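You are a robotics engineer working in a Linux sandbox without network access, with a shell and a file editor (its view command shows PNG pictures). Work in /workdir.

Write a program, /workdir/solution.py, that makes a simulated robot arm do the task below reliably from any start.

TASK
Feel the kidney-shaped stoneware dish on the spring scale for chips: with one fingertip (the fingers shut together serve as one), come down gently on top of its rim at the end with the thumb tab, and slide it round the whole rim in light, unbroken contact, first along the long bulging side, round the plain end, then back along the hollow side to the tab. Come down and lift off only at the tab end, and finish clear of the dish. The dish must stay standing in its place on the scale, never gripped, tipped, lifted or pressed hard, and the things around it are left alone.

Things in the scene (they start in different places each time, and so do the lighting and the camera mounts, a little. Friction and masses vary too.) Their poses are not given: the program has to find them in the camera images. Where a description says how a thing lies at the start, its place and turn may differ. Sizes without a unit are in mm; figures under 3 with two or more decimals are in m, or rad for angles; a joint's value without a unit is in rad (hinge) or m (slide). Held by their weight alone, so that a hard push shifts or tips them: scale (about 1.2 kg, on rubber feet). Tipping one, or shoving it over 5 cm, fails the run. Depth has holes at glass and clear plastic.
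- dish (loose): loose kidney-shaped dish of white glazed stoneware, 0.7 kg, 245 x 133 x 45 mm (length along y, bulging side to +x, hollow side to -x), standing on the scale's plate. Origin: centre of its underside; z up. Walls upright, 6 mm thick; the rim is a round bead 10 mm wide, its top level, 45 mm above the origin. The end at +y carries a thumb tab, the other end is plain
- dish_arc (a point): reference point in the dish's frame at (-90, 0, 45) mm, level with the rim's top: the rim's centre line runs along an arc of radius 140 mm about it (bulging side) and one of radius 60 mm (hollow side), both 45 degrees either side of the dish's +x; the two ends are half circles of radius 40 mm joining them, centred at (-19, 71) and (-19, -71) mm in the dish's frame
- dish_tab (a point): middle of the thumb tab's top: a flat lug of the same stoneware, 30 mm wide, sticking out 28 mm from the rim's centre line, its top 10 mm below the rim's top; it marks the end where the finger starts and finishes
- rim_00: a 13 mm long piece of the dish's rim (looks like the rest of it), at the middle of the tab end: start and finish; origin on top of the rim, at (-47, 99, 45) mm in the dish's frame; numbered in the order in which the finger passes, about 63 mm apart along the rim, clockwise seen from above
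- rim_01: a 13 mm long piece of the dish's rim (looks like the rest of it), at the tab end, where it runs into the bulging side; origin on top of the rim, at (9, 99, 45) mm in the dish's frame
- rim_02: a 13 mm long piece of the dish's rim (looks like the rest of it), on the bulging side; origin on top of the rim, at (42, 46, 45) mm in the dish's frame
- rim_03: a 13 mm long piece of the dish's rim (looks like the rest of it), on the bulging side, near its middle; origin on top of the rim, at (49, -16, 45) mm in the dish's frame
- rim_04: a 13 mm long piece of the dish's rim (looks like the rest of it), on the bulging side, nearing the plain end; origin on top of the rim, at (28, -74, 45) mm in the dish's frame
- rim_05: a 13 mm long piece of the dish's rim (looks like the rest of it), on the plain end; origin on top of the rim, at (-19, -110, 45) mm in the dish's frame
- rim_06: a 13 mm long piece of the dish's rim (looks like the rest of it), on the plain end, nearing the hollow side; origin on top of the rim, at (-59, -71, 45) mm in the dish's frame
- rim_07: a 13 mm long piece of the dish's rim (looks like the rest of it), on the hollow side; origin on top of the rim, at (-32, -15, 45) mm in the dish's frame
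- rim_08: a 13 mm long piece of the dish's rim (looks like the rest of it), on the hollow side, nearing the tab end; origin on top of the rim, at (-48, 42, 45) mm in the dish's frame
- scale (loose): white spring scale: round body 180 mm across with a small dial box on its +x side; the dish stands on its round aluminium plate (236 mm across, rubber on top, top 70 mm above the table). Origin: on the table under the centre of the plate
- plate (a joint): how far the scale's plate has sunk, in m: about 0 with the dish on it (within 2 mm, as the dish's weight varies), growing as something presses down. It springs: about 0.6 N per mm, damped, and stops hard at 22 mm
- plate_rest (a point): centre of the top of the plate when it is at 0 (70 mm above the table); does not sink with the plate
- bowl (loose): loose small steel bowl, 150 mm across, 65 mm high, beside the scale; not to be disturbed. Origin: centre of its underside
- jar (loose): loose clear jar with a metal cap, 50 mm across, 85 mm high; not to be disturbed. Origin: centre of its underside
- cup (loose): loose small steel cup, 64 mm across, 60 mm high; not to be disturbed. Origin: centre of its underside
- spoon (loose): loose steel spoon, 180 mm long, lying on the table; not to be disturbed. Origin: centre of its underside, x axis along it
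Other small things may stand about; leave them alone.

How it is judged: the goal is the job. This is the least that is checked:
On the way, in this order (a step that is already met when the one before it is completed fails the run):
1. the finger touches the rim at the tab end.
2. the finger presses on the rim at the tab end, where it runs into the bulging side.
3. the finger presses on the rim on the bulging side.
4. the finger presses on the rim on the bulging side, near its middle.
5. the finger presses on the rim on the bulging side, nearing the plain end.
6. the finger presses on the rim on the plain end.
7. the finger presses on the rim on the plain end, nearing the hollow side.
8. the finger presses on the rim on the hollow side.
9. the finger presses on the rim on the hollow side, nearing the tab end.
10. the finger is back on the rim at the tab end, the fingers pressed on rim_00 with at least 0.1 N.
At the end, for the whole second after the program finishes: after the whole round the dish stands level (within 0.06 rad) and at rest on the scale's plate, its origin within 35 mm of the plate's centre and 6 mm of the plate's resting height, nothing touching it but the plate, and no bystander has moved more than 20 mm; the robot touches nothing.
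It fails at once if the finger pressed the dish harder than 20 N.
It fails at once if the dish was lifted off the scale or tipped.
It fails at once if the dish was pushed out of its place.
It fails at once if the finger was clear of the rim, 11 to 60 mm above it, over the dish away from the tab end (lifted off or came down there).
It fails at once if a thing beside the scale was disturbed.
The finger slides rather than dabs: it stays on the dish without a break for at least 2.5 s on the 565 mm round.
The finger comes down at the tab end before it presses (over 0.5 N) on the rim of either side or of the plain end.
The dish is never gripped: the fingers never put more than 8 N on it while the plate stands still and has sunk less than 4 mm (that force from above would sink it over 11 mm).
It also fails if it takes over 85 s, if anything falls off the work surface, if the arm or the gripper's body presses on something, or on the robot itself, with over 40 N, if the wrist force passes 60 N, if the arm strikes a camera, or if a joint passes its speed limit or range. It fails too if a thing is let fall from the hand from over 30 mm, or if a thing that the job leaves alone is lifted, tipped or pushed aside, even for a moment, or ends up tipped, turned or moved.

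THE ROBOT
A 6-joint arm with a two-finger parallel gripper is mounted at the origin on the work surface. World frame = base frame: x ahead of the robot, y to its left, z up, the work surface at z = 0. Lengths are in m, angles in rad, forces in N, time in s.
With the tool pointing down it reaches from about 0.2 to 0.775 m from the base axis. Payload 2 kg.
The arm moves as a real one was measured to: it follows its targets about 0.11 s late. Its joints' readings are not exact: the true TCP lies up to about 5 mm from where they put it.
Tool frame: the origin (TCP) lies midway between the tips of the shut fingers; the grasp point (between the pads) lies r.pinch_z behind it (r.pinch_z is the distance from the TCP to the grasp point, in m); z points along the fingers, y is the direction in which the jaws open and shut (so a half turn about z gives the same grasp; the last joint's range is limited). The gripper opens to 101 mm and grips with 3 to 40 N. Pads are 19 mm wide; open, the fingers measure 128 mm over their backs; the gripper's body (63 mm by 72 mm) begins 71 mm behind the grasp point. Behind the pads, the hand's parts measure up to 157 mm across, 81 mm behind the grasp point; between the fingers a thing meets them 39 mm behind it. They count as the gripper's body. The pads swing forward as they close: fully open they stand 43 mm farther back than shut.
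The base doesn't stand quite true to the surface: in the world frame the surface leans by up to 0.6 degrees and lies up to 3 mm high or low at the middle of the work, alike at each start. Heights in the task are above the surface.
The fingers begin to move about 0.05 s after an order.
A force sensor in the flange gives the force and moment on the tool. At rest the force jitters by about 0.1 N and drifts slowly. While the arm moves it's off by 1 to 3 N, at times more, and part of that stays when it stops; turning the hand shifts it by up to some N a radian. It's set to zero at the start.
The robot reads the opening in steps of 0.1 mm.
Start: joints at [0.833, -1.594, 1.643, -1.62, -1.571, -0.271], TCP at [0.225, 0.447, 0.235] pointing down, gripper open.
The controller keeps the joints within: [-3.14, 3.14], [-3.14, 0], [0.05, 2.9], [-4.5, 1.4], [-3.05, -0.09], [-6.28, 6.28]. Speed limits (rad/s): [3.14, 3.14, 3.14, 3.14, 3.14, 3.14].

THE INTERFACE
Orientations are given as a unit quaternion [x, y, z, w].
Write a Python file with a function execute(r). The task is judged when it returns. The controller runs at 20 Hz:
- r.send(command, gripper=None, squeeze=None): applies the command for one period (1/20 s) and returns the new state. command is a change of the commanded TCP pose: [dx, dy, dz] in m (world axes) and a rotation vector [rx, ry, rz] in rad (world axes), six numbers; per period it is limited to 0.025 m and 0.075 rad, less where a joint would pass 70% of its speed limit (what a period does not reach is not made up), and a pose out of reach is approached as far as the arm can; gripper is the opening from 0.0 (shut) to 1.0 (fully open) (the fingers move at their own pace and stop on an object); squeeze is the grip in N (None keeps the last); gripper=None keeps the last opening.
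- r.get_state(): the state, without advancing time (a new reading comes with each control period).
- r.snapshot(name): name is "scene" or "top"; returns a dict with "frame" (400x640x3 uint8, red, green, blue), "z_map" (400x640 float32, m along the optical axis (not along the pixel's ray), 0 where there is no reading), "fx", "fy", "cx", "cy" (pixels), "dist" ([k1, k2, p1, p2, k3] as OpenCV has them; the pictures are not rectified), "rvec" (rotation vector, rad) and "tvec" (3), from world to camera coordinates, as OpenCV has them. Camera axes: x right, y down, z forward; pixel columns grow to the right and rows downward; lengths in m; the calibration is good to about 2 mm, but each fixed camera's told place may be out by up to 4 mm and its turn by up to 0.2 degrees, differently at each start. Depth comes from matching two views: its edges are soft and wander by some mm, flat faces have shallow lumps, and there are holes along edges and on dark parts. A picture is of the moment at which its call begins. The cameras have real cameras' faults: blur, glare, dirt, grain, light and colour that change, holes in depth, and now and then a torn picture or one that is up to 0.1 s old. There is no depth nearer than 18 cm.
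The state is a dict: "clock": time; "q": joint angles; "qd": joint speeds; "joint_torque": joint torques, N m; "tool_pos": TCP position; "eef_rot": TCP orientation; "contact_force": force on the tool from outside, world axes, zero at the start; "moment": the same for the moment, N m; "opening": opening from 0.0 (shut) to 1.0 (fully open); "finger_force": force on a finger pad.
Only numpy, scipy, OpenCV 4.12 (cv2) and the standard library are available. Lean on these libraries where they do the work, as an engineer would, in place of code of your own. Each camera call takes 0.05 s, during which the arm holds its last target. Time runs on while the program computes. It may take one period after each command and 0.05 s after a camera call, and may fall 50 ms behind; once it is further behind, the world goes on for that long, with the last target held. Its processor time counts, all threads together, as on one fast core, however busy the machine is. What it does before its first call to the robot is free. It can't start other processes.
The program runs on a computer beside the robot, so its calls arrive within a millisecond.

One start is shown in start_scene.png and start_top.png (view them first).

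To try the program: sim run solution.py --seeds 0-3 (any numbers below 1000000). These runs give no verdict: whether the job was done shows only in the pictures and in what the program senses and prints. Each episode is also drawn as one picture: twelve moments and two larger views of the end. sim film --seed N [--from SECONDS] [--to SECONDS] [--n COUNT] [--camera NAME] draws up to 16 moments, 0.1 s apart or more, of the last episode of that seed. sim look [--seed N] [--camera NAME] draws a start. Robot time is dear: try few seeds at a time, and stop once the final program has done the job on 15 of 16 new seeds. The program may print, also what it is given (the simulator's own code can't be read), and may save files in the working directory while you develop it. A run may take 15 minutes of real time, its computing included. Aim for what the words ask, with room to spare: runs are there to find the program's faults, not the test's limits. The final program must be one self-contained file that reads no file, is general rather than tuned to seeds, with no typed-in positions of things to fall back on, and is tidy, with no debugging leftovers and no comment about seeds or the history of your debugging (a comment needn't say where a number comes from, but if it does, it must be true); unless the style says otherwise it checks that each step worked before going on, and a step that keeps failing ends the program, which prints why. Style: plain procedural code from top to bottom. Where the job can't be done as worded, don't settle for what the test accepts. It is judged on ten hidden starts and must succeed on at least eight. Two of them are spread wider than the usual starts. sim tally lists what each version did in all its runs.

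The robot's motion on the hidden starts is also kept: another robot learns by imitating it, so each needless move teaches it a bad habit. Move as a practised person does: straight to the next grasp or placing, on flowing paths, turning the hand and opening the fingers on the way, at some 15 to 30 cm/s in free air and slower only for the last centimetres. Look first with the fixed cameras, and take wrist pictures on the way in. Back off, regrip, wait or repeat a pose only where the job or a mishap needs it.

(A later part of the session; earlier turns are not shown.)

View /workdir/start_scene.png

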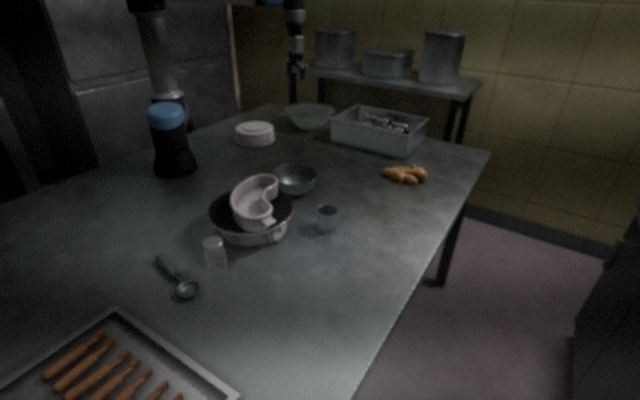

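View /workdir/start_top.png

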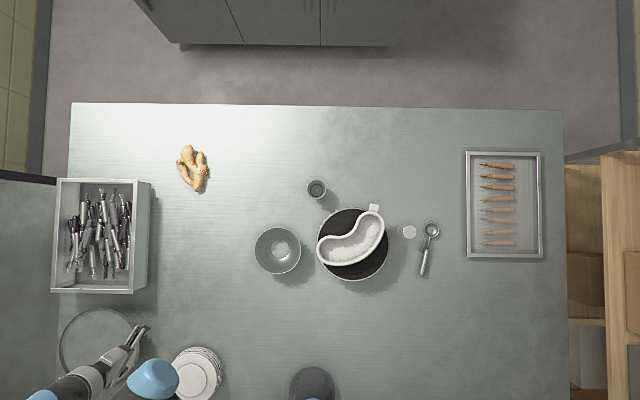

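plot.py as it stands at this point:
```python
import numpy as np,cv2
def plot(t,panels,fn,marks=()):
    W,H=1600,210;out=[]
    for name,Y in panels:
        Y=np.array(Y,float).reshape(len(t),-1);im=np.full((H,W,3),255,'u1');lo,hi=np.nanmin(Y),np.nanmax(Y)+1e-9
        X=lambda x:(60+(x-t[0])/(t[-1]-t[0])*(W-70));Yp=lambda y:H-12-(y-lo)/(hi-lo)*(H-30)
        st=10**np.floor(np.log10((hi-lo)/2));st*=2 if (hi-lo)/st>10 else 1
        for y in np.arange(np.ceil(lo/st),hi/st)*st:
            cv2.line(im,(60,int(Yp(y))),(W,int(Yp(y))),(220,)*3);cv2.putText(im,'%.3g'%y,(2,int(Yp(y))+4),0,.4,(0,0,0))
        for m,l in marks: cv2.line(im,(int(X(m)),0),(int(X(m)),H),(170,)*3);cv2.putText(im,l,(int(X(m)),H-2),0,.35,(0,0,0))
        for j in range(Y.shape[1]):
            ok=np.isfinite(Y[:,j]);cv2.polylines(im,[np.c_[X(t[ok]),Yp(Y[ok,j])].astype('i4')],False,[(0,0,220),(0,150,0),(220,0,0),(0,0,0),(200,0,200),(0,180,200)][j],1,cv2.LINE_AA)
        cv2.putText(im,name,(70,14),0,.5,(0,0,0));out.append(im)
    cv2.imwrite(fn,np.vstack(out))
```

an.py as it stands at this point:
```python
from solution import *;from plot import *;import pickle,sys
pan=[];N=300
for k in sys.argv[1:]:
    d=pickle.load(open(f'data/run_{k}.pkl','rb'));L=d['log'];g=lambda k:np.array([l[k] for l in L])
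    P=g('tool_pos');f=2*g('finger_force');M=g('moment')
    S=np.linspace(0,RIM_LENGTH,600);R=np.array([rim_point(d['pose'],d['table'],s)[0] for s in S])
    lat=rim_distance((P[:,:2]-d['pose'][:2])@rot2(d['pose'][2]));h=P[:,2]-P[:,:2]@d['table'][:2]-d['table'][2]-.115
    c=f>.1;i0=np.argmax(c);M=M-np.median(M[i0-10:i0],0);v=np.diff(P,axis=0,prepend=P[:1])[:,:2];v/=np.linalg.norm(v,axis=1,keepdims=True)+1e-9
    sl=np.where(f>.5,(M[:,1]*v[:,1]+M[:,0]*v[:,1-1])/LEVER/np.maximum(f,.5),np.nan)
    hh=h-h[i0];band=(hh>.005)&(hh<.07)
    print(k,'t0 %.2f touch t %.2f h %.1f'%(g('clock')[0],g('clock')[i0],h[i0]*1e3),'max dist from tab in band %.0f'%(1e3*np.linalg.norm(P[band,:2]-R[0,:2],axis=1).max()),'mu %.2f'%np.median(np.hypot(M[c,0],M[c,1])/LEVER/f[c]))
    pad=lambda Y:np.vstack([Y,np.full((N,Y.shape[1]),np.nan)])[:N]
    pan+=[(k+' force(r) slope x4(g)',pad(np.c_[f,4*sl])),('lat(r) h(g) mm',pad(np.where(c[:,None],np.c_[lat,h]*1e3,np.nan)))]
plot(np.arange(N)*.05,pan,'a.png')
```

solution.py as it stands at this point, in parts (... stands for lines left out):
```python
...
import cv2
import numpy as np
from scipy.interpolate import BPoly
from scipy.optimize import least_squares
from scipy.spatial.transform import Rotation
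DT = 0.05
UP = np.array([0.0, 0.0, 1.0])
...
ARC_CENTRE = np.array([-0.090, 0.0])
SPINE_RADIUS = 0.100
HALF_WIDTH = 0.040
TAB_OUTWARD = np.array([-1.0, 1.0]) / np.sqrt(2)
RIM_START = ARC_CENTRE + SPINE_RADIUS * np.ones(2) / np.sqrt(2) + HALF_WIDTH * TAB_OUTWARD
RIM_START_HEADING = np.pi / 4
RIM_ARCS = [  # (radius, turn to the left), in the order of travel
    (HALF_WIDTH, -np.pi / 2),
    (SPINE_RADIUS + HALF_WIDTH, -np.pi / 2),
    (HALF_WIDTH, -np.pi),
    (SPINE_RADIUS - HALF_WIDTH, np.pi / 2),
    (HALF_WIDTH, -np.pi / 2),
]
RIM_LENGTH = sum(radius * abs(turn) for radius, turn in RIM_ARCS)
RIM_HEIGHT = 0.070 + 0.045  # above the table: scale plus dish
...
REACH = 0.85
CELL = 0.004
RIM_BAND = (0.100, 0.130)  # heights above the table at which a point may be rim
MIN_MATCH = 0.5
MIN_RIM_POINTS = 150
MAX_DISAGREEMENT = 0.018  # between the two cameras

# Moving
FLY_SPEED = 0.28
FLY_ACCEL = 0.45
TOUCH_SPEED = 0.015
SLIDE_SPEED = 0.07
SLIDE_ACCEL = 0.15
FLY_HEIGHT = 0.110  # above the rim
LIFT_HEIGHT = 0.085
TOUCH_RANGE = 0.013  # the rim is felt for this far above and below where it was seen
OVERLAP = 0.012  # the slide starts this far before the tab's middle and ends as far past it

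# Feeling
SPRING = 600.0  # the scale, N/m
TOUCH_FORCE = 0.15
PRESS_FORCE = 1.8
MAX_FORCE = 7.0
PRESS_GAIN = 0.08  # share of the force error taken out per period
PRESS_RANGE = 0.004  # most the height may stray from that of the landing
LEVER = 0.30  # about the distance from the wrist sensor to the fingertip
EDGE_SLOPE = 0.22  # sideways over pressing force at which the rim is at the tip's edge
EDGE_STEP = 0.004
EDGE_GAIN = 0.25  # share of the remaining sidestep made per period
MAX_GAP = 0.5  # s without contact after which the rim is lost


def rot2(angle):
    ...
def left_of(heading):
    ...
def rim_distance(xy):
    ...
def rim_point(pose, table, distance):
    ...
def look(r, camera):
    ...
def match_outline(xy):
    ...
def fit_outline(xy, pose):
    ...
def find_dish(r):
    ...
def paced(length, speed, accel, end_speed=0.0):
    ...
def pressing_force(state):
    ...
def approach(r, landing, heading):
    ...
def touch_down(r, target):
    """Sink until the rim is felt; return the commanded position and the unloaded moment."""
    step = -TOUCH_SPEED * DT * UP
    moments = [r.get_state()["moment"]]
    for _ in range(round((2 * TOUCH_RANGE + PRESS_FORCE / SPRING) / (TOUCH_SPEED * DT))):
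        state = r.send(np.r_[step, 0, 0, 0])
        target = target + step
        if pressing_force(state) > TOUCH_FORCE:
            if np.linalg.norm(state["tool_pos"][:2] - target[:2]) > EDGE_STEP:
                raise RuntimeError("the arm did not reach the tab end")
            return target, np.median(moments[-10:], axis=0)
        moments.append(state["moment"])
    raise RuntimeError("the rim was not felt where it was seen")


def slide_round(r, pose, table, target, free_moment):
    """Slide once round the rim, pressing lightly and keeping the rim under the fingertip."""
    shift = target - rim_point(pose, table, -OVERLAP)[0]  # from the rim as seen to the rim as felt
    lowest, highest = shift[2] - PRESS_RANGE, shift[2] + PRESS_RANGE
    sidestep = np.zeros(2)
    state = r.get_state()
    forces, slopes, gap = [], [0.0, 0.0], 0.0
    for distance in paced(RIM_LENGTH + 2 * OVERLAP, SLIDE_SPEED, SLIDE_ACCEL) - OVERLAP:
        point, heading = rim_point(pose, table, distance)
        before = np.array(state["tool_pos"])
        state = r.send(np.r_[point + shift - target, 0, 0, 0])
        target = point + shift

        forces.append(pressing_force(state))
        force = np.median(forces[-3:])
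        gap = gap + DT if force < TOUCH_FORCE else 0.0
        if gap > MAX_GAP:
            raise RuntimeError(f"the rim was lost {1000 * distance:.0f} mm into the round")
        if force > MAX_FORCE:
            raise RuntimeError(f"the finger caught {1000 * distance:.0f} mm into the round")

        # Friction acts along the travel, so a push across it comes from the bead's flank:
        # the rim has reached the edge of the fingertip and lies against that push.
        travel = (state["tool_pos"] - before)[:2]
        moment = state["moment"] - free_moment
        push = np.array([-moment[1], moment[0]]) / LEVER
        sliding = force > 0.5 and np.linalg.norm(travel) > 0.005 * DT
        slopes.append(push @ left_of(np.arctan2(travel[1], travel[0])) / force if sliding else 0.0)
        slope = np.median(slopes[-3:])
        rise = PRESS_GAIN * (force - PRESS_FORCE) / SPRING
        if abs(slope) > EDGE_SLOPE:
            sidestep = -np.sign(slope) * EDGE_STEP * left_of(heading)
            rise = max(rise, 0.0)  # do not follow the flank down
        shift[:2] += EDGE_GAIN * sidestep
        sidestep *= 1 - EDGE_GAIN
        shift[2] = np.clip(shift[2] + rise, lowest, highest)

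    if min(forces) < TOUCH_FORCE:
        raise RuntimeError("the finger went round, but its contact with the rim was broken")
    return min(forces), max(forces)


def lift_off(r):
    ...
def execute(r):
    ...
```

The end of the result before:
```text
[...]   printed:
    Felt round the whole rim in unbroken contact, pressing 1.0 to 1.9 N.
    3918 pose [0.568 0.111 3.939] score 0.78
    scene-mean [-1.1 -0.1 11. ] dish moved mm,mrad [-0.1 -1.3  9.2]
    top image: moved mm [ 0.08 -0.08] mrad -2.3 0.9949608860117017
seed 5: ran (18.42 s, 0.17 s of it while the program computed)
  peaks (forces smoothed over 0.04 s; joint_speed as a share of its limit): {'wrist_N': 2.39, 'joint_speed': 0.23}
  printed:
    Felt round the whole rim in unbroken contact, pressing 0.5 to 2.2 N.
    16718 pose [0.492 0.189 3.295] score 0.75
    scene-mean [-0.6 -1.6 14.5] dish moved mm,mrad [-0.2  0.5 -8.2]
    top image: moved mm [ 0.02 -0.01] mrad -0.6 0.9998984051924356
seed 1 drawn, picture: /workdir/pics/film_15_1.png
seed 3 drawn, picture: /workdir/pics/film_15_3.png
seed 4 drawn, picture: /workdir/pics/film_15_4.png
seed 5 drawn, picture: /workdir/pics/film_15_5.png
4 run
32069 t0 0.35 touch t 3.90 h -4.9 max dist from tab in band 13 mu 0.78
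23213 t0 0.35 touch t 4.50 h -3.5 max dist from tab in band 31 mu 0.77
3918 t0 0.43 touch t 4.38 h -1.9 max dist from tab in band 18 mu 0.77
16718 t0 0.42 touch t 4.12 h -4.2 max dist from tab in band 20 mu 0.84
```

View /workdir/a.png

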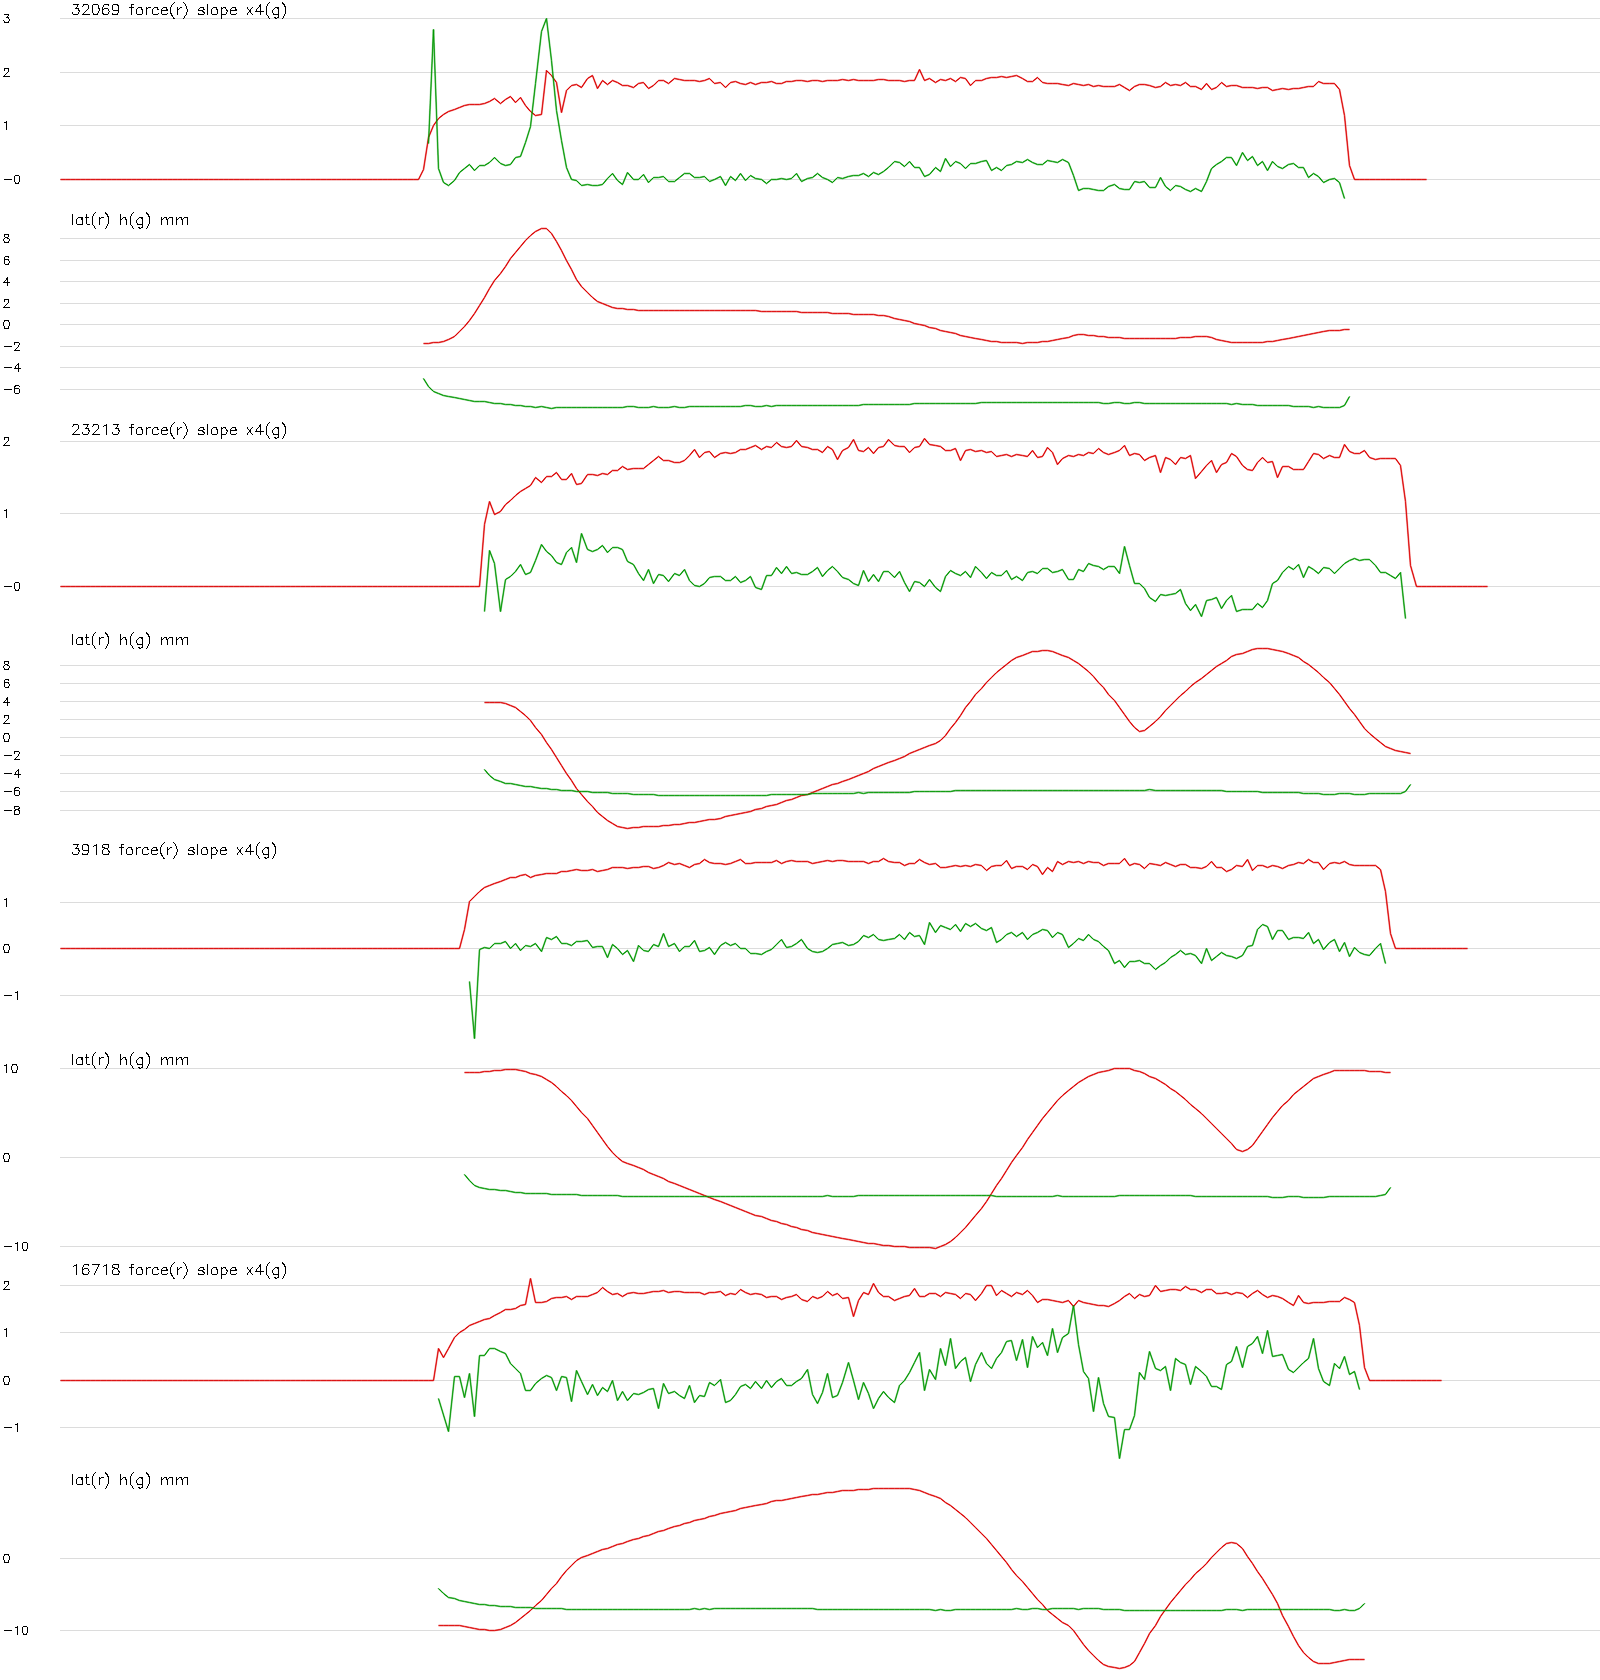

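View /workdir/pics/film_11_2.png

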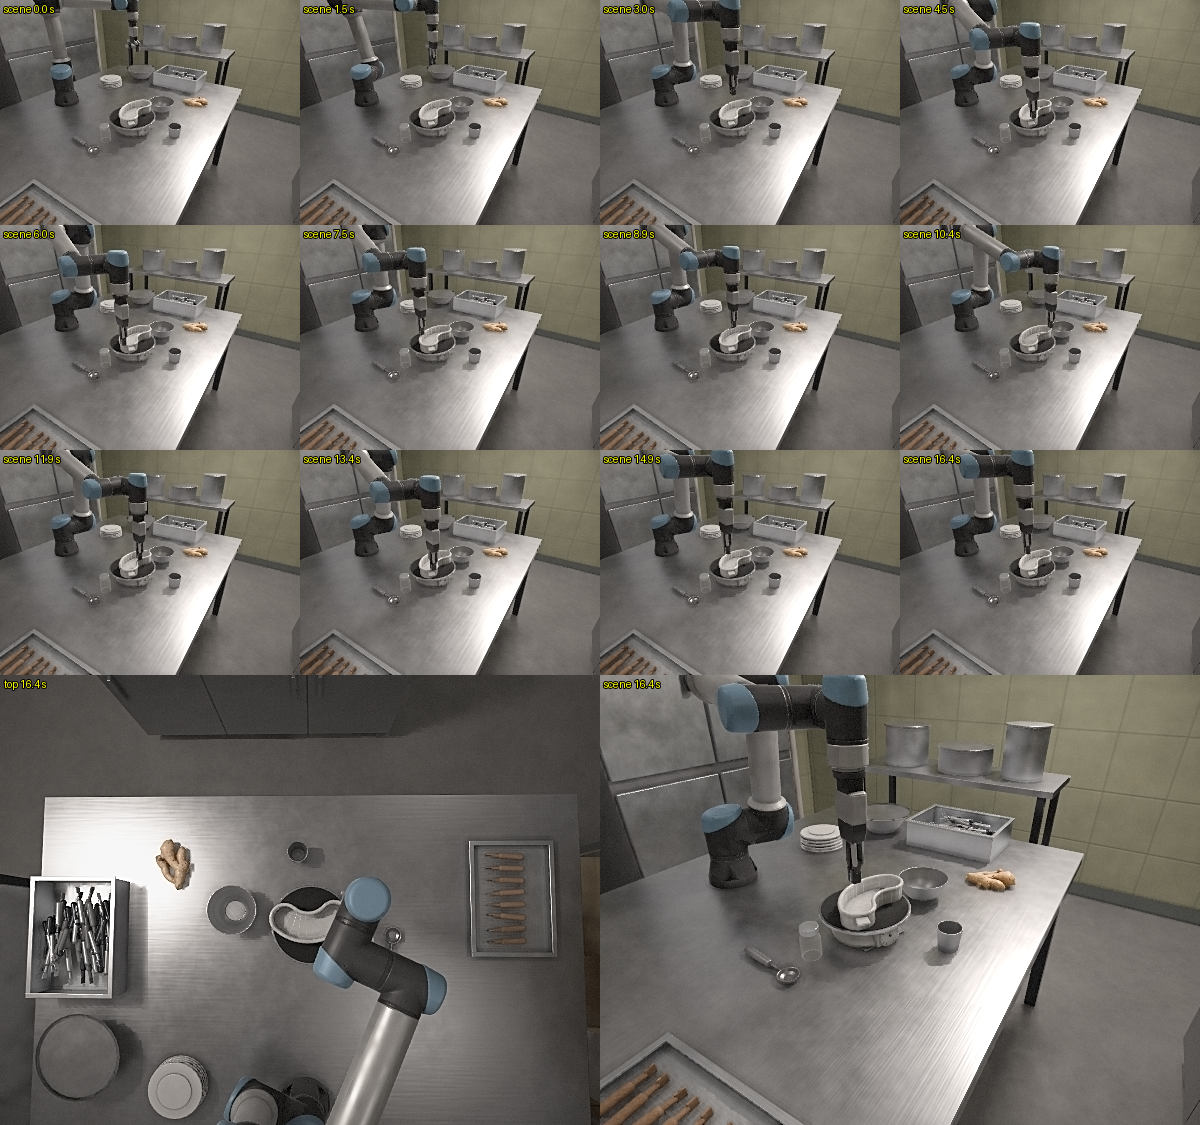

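```bash
cd /workdir; cat > an2.py <<'E'
from solution import *;from plot import *;import pickle,sys
from scipy.ndimage import median_filter
pan=[];N=300
for k in sys.argv[1:]:
    d=pickle.load(open(f'data/run_{k}.pkl','rb'));L=d['log'];g=lambda k:np.array([l[k] for l in L])
    P=g('tool_pos');f=2*g('finger_force');M0=g('moment');c=f>.1;i0=np.argmax(c)
    v=np.diff(P,axis=0,prepend=P[:1])[:,:2];ok=c&(np.linalg.norm(v,axis=1)>.0005)
    v2=v+1.0*np.diff(v,axis=0,prepend=v[:1]);v3=v+.5*np.diff(v,axis=0,prepend=v[:1])
    out=[]
    for vv,b in((v,np.median(M0[i0-10:i0],0)),(v3,np.median(M0[i0-15:i0],0)),(v3,0)):
        u=vv/(np.linalg.norm(vv,axis=1,keepdims=True)+1e-9);out.append(np.where(ok,median_filter(((M0-b)[:,:2]*u).sum(1)/LEVER*ok,3),np.nan))
    print(k,'bias',np.median(M0[i0-15:i0],0).round(3),'sd',M0[i0-15:i0].std(0).round(3),[(round(np.nanstd(o),3),round(np.nanmax(abs(o)),2)) for o in out])
    pad=lambda Y:np.vstack([Y,np.full((N,Y.shape[1]),np.nan)])[:N]
    pan+=[(k,pad(np.array(out).T))]
plot(np.arange(N)*.05,pan+[('M',pad(M0))],'a.png')
E
python3 an2.py 17690 16074 32069 23213 3918 16718 | sed 's/np.float64//g'
```

View /workdir/a.png

```text
17690 bias [-0.084  0.31  -0.005] sd [0.011 0.013 0.005] [((0.077), (0.24)), ((0.054), (0.19)), ((0.772), (1.21))]
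16074 bias [0.01  0.003 0.005] sd [0.006 0.006 0.009] [((0.077), (0.19)), ((0.051), (0.14)), ((0.064), (0.18))]
32069 bias [0.012 0.006 0.011] sd [0.007 0.01  0.007] [((0.156), (1.08)), ((0.133), (0.92)), ((0.141), (0.93))]
23213 bias [0.01  0.032 0.013] sd [0.007 0.008 0.006] [((0.079), (0.21)), ((0.054), (0.16)), ((0.069), (0.15))]
3918 bias [-0.023 -0.115  0.014] sd [0.014 0.01  0.007] [((0.089), (0.24)), ((0.076), (0.19)), ((0.217), (0.41))]
16718 bias [-0.042  0.022  0.032] sd [0.02  0.029 0.01 ] [((0.177), (0.47)), ((0.134), (0.43)), ((0.125), (0.48))]
```

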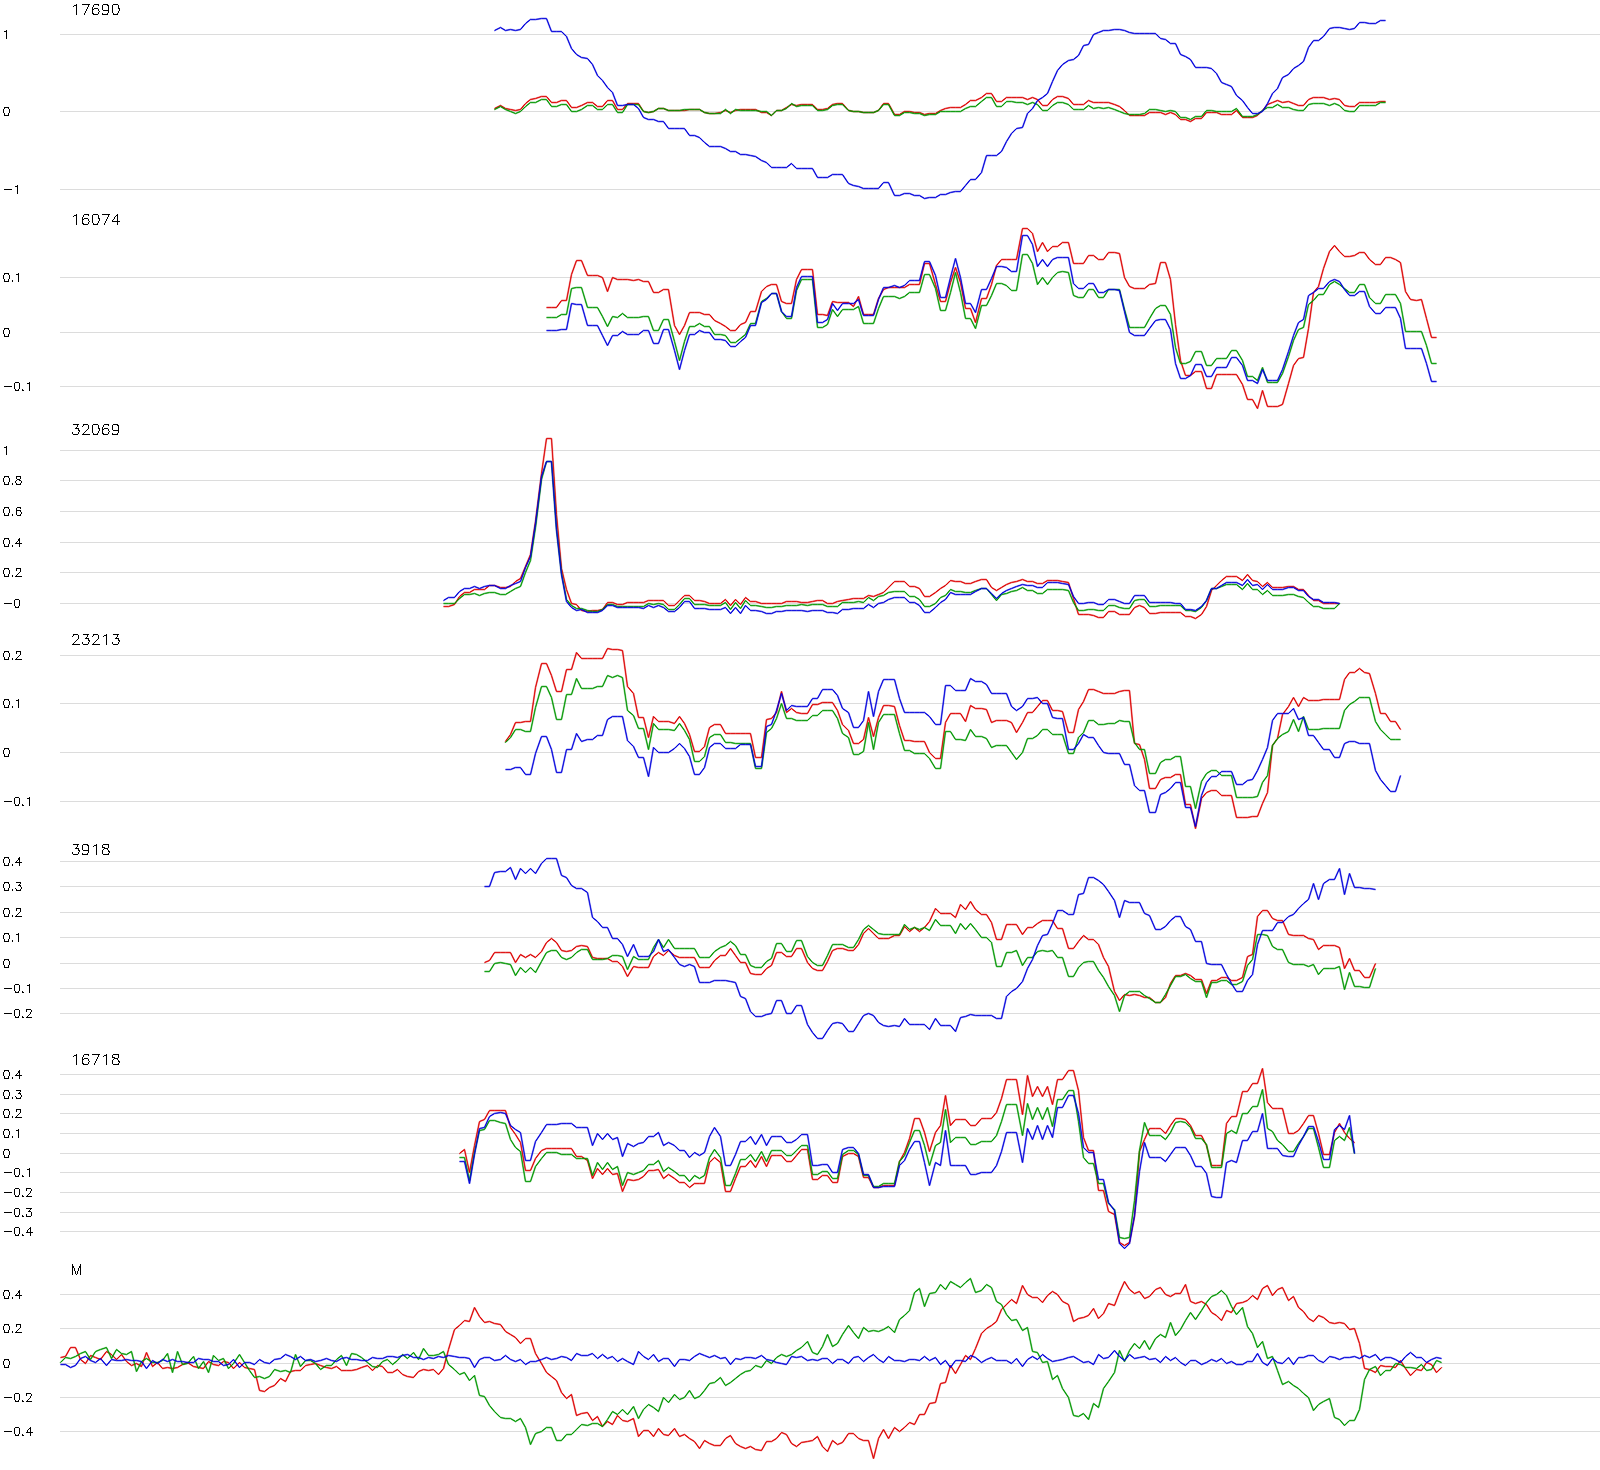

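```bash
cd /workdir; python3 - <<'E'
s=open('solution.py').read()
def R(a,b):
    global s
    assert s.count(a)==1,a
    s=s.replace(a,b)
R("FLY_HEIGHT = 0.110","FLY_HEIGHT = 0.120")
R("PRESS_FORCE = 1.8","PRESS_FORCE = 2.1")
R("PRESS_GAIN = 0.08 ","PRESS_GAIN = 0.1 ")
R("EDGE_SLOPE = 0.22  # sideways over pressing force at which the rim is at the tip's edge","EDGE_FORCE = 0.55  # sideways push that shows the rim to be at the fingertip's edge")
R("np.median(moments[-10:], axis=0)","np.median(moments, axis=0)")
R("    sidestep = np.zeros(2)\n","    sidestep, moved = np.zeros(2), np.zeros(2)\n")
R("forces, slopes, gap","forces, side_pushes, gap")
R("""        before = np.array(state["tool_pos"])
""","""        before, moved_before = np.array(state["tool_pos"]), moved
""")
R("""        travel = (state["tool_pos"] - before)[:2]
""","""        moved = (state["tool_pos"] - before)[:2]
        travel = 1.5 * moved - 0.5 * moved_before  # extrapolated to the time of the reading
""")
R("force > 0.5 and np.linalg.norm(travel) > 0.005 * DT","force > TOUCH_FORCE and np.linalg.norm(moved) > 0.008 * DT")
R("""        slopes.append(push @ left_of(np.arctan2(travel[1], travel[0])) / force if sliding else 0.0)
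        slope = np.median(slopes[-3:])
""","""        side_pushes.append(push @ left_of(np.arctan2(travel[1], travel[0])) if sliding else 0.0)
        side_push = np.median(side_pushes[-3:])
""")
R("abs(slope) > EDGE_SLOPE","abs(side_push) > EDGE_FORCE")
R("np.sign(slope)","np.sign(side_push)")
open('solution.py','w').write(s)
E
(cat solution.py wrap.txt wrap2.txt; echo 'OFF={32069:[7,7],23213:[7,7],16718:[7,-7]}') > test.py; sim run test.py --seeds 1,3,5; python3 an.py 32069 23213 16718
```

View /workdir/a.png

```text
seed 1: ran (18.36 s, 0.21 s of it while the program computed)
  peaks (forces smoothed over 0.04 s; joint_speed as a share of its limit): {'wrist_N': 3.04, 'joint_speed': 0.18}
  printed:
    Felt round the whole rim in unbroken contact, pressing 1.4 to 2.5 N.
    32069 pose [0.561 0.089 6.026] score 0.74
    scene-mean [ 2.6 -3.2 -2.5] dish moved mm,mrad [0.  0.9 8.2]
    top image: moved mm [-0.07 -0.01] mrad -0.0 0.9997240762823979
seed 3: ran (19.04 s, 0.29 s of it while the program computed)
  peaks (forces smoothed over 0.04 s; joint_speed as a share of its limit): {'wrist_N': 2.89, 'joint_speed': 0.42}
  printed:
    Felt round the whole rim in unbroken contact, pressing 0.9 to 2.3 N.
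    23213 pose [ 0.524 -0.022  4.204] score 0.83
    scene-mean [-0.4  2.   4.2] dish moved mm,mrad [-0.6  0.2 -8.3]
    top image: moved mm [0. 0.] mrad 0.1 0.9999106235552137
seed 5: ran (18.63 s, 0.38 s of it while the program computed)
  peaks (forces smoothed over 0.04 s; joint_speed as a share of its limit): {'wrist_N': 2.74, 'joint_speed': 0.22}
  printed:
    Felt round the whole rim in unbroken contact, pressing 0.4 to 2.3 N.
    16718 pose [0.492 0.19  3.295] score 0.75
    scene-mean [-0.6 -1.2  0.5] dish moved mm,mrad [0.6 0.1 3.7]
    top image: moved mm [0.03 0.  ] mrad -0.7 0.9999157003824178
seed 1 drawn, picture: /workdir/pics/film_18_1.png
seed 3 drawn, picture: /workdir/pics/film_18_3.png
seed 5 drawn, picture: /workdir/pics/film_18_5.png
3 run
32069 t0 0.42 touch t 3.98 h -4.9 max dist from tab in band 13 mu 0.78
23213 t0 0.45 touch t 4.65 h -3.5 max dist from tab in band 14 mu 0.76
16718 t0 0.49 touch t 4.19 h -4.2 max dist from tab in band 20 mu 0.84
```

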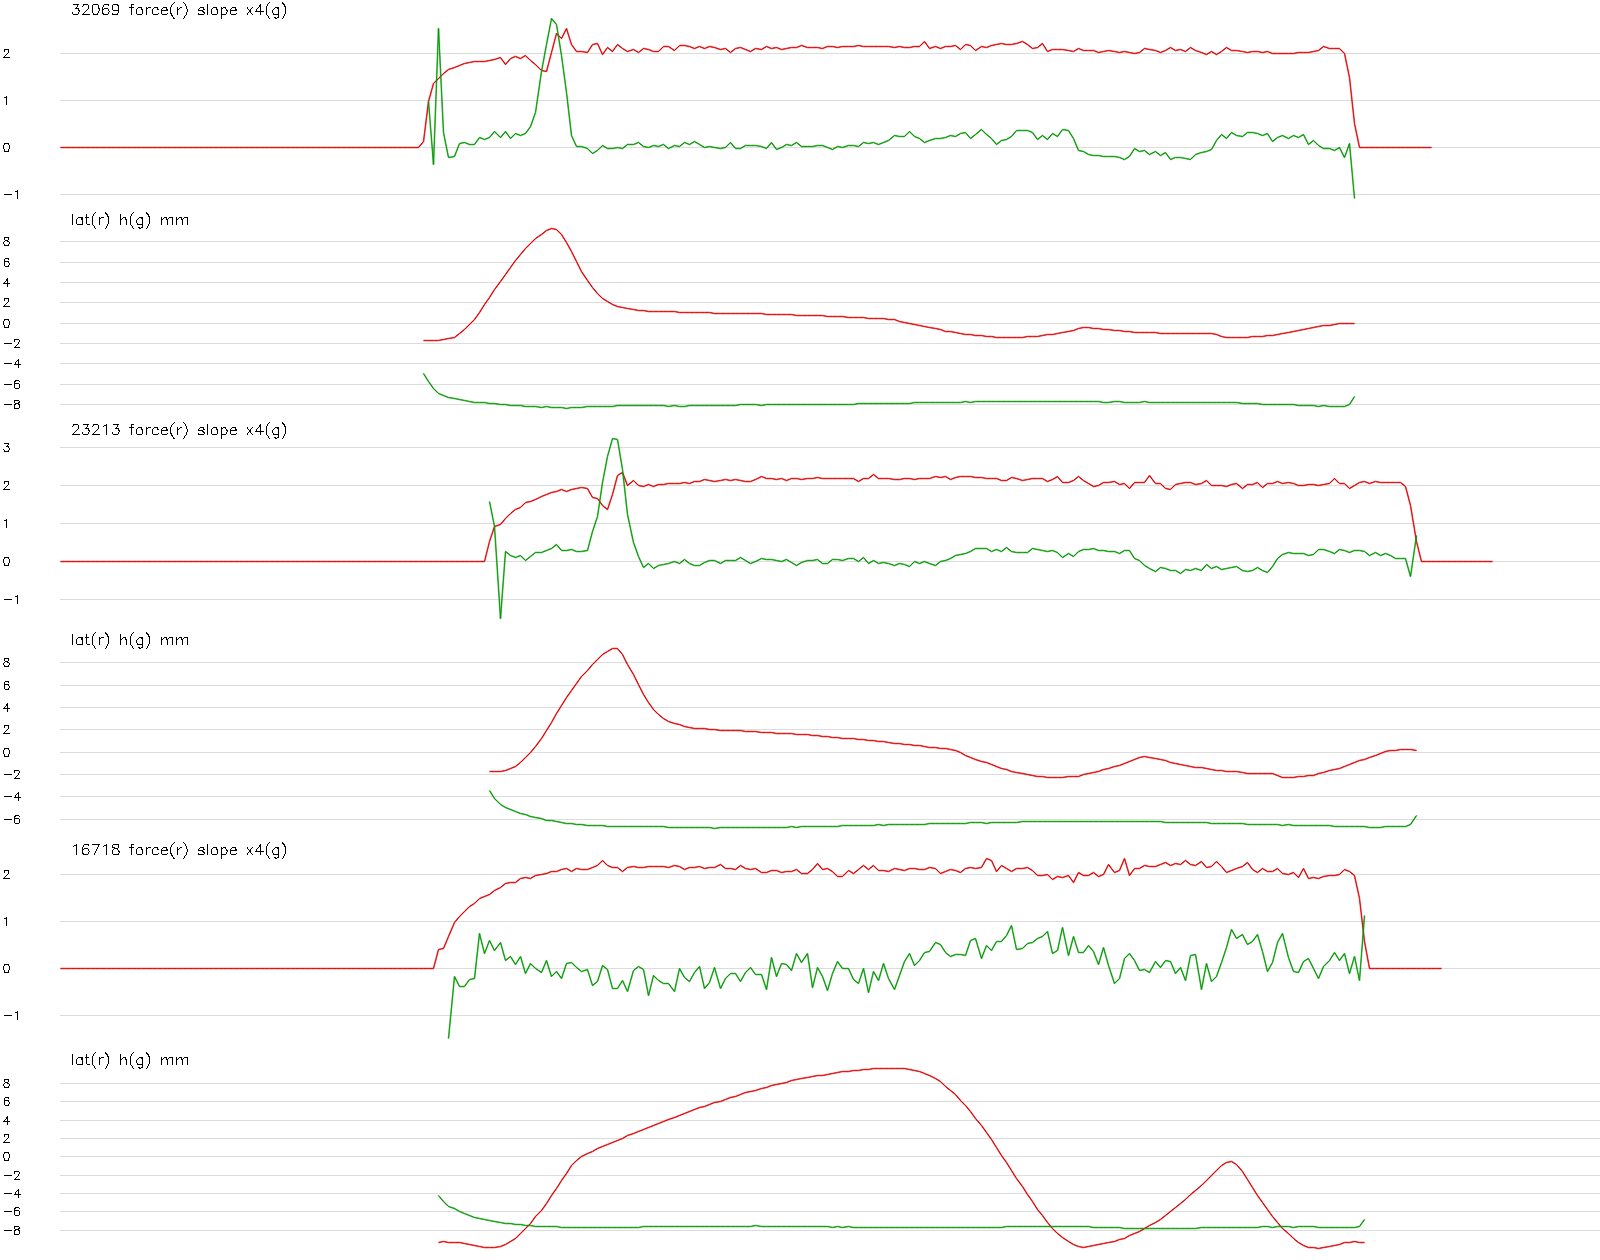

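```bash
cd /workdir; sim run solution.py --seeds 100-107
```

```text
seed 100: ran (16.14 s, 0.14 s of it while the program computed)
  peaks (forces smoothed over 0.04 s; joint_speed as a share of its limit): {'wrist_N': 2.75, 'joint_speed': 0.21}
  printed:
    Felt round the whole rim in unbroken contact, pressing 1.0 to 2.3 N.
seed 101: ran (15.58 s, 0.13 s of it while the program computed)
  peaks (forces smoothed over 0.04 s; joint_speed as a share of its limit): {'wrist_N': 2.8, 'joint_speed': 0.19}
  printed:
    Felt round the whole rim in unbroken contact, pressing 0.9 to 2.3 N.
seed 102: ran (15.11 s, 0.06 s of it while the program computed)
  peaks (forces smoothed over 0.04 s; joint_speed as a share of its limit): {'wrist_N': 2.72, 'joint_speed': 0.28}
  printed:
    Felt round the whole rim in unbroken contact, pressing 0.8 to 2.2 N.
seed 103: ran (15.62 s, 0.07 s of it while the program computed)
  peaks (forces smoothed over 0.04 s; joint_speed as a share of its limit): {'wrist_N': 2.68, 'joint_speed': 0.49}
  printed:
    Felt round the whole rim in unbroken contact, pressing 0.9 to 2.3 N.
seed 104: ran (15.09 s, 0.09 s of it while the program computed)
  peaks (forces smoothed over 0.04 s; joint_speed as a share of its limit): {'wrist_N': 2.72, 'joint_speed': 0.19}
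  printed:
    Felt round the whole rim in unbroken contact, pressing 0.9 to 2.7 N.
seed 105: ran (15.07 s, 0.07 s of it while the program computed)
  peaks (forces smoothed over 0.04 s; joint_speed as a share of its limit): {'wrist_N': 2.64, 'joint_speed': 0.26}
  printed:
    Felt round the whole rim in unbroken contact, pressing 0.8 to 2.3 N.
seed 106: ran (16.07 s, 0.07 s of it while the program computed)
  peaks (forces smoothed over 0.04 s; joint_speed as a share of its limit): {'wrist_N': 2.57, 'joint_speed': 0.42}
  printed:
    Felt round the whole rim in unbroken contact, pressing 0.9 to 2.3 N.
seed 107: ran (16.15 s, 0.1 s of it while the program computed)
  peaks (forces smoothed over 0.04 s; joint_speed as a share of its limit): {'wrist_N': 2.79, 'joint_speed': 0.23}
  printed:
    Felt round the whole rim in unbroken contact, pressing 0.8 to 2.3 N.
seed 100 drawn, picture: /workdir/pics/film_26_100.png
seed 101 drawn, picture: /workdir/pics/film_26_101.png
seed 102 drawn, picture: /workdir/pics/film_26_102.png
seed 103 drawn, picture: /workdir/pics/film_26_103.png
seed 104 drawn, picture: /workdir/pics/film_26_104.png
seed 105 drawn, picture: /workdir/pics/film_26_105.png
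seed 106 drawn, picture: /workdir/pics/film_26_106.png
seed 107 drawn, picture: /workdir/pics/film_26_107.png
8 run
```

```bash
cd /workdir; sim run solution.py --seeds 108-115 | grep -v drawn; sim tally; python3 - <<'E'
import cv2,glob,numpy as np
T=[]
for s in range(100,116):
    im=cv2.imread(sorted(glob.glob(f'pics/film_*_{s}.png'))[-1])
    c=lambda i:cv2.resize(im[i//4*225+75:i//4*225+175,i%4*300+75:i%4*300+225],None,fx=1.5,fy=1.5,interpolation=cv2.INTER_CUBIC)
    t=np.hstack([c(0),c(3),c(7),c(11)]);cv2.putText(t,str(s),(2,14),0,.5,(0,255,255));T.append(t)
cv2.imwrite('a.png',np.hstack([np.vstack(T[:8]),np.vstack(T[8:])]))
E
```

View /workdir/a.png

```text
seed 108: ran (15.4 s, 0.1 s of it while the program computed)
  peaks (forces smoothed over 0.04 s; joint_speed as a share of its limit): {'wrist_N': 2.72, 'joint_speed': 0.2}
  printed:
    Felt round the whole rim in unbroken contact, pressing 0.8 to 2.3 N.
seed 109: ran (14.17 s, 0.07 s of it while the program computed)
  peaks (forces smoothed over 0.04 s; joint_speed as a share of its limit): {'wrist_N': 2.61, 'joint_speed': 0.17}
  printed:
    Felt round the whole rim in unbroken contact, pressing 0.8 to 2.5 N.
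seed 110: ran (15.02 s, 0.12 s of it while the program computed)
  peaks (forces smoothed over 0.04 s; joint_speed as a share of its limit): {'wrist_N': 2.68, 'joint_speed': 0.54}
  printed:
    Felt round the whole rim in unbroken contact, pressing 0.9 to 2.3 N.
seed 111: ran (16.63 s, 0.08 s of it while the program computed)
  peaks (forces smoothed over 0.04 s; joint_speed as a share of its limit): {'wrist_N': 2.73, 'joint_speed': 0.24}
  printed:
    Felt round the whole rim in unbroken contact, pressing 0.9 to 2.3 N.
seed 112: ran (15.1 s, 0.1 s of it while the program computed)
  peaks (forces smoothed over 0.04 s; joint_speed as a share of its limit): {'wrist_N': 2.61, 'joint_speed': 0.5}
  printed:
    Felt round the whole rim in unbroken contact, pressing 0.9 to 2.3 N.
seed 113: ran (15.87 s, 0.07 s of it while the program computed)
  peaks (forces smoothed over 0.04 s; joint_speed as a share of its limit): {'wrist_N': 2.62, 'joint_speed': 0.43}
  printed:
    Felt round the whole rim in unbroken contact, pressing 1.0 to 2.3 N.
seed 114: ran (15.52 s, 0.07 s of it while the program computed)
  peaks (forces smoothed over 0.04 s; joint_speed as a share of its limit): {'wrist_N': 2.62, 'joint_speed': 0.25}
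  printed:
    Felt round the whole rim in unbroken contact, pressing 0.8 to 2.2 N.
seed 115: ran (15.44 s, 0.09 s of it while the program computed)
  peaks (forces smoothed over 0.04 s; joint_speed as a share of its limit): {'wrist_N': 2.7, 'joint_speed': 0.19}
  printed:
    Felt round the whole rim in unbroken contact, pressing 0.8 to 2.4 N.
8 run
version 1, cap.py: 6 runs, on seeds 0-5; peak wrist force 0 N, highest fall 0 mm, largest shift of a thing to be left alone 0 mm
version 2, ex.py: 1 runs, on seeds 3; peak wrist force 2 N, highest fall 0 mm, largest shift of a thing to be left alone 0 mm
version 3, ex.py: 1 runs, on seeds 3; peak wrist force 2 N, highest fall 0 mm, largest shift of a thing to be left alone 0 mm
version 4, test.py: 3 runs, on seeds 0-2; peak wrist force 2 N, highest fall 0 mm, largest shift of a thing to be left alone 0 mm
version 5, test.py: 4 runs, on seeds 1,3-5; peak wrist force 3 N, highest fall 0 mm, largest shift of a thing to be left alone 0 mm
version 6, test.py: 3 runs, on seeds 1,3,5; peak wrist force 3 N, highest fall 0 mm, largest shift of a thing to be left alone 0 mm
version 7, solution.py as it stands: 16 runs, on seeds 100-115; peak wrist force 3 N, highest fall 0 mm, largest shift of a thing to be left alone 0 mm
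```

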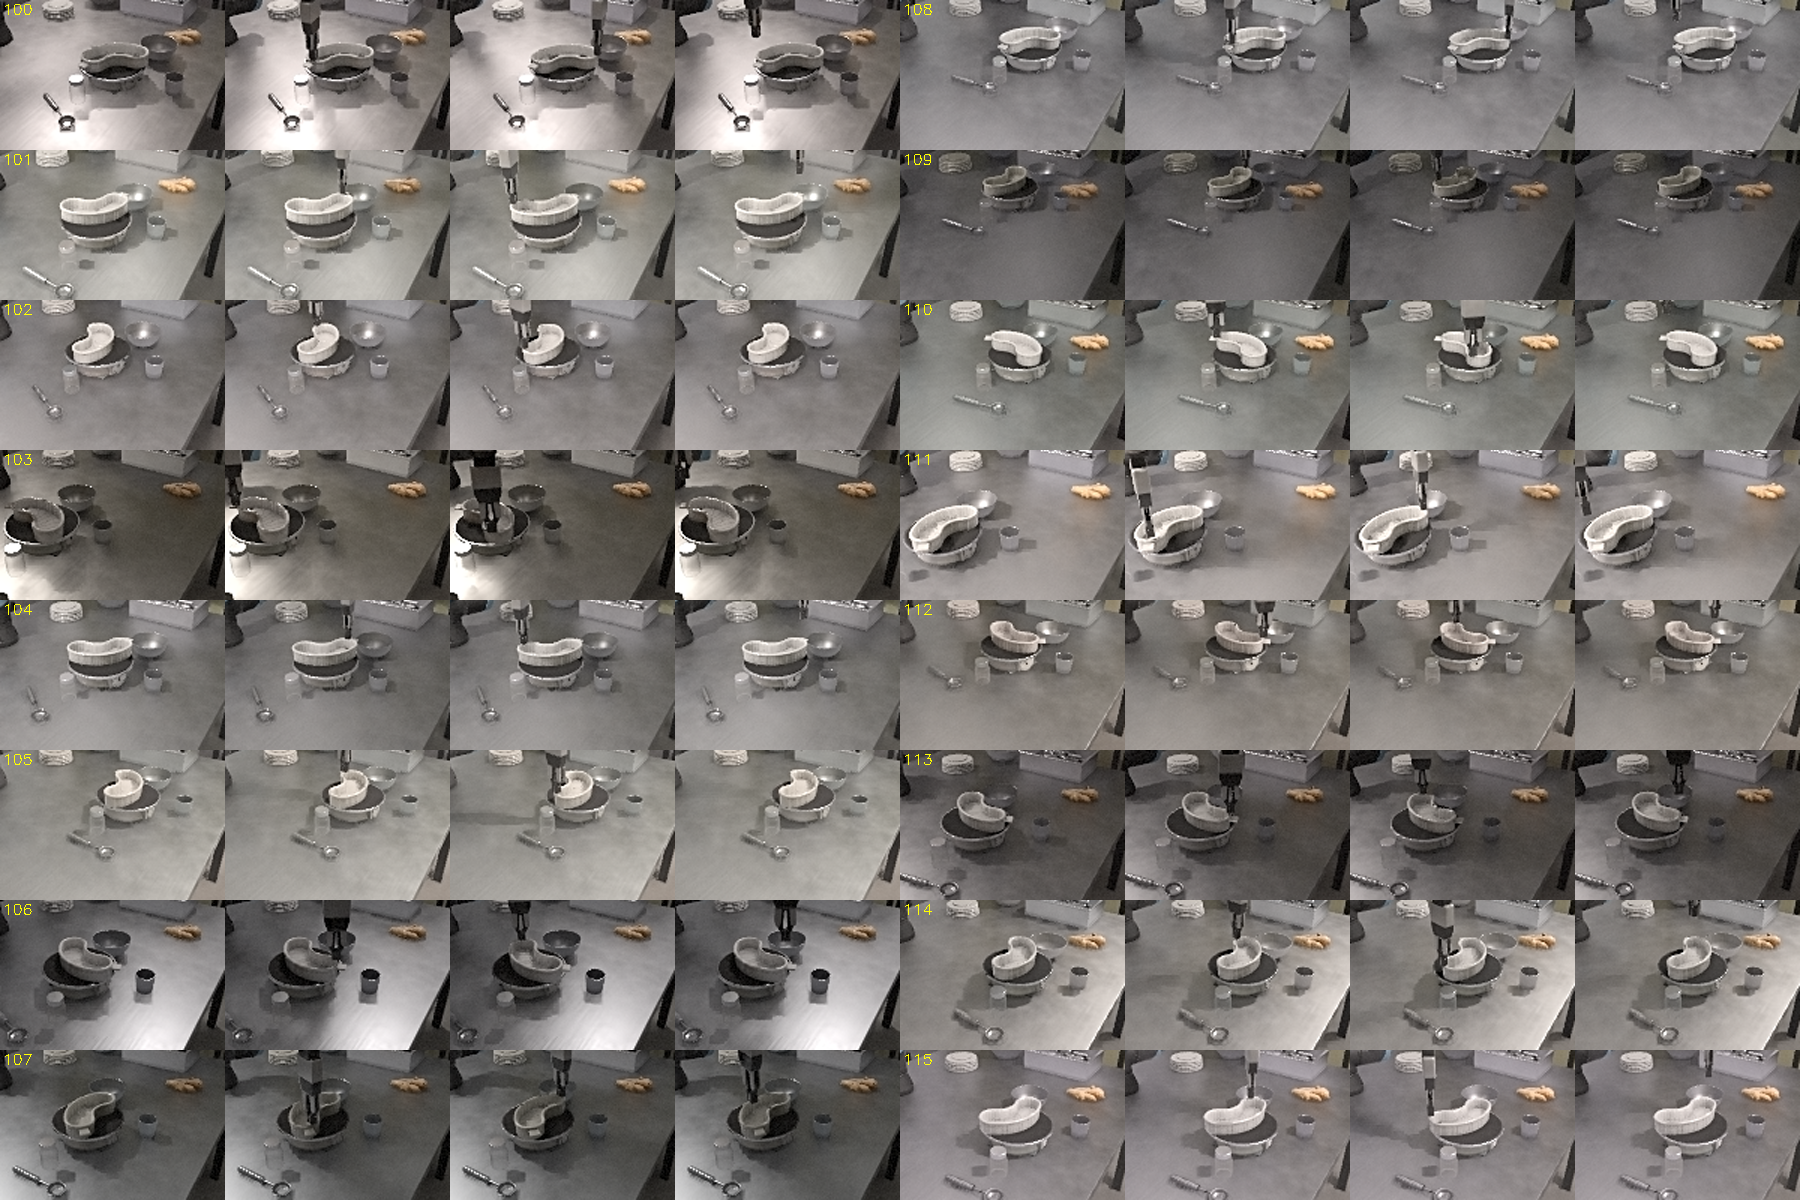

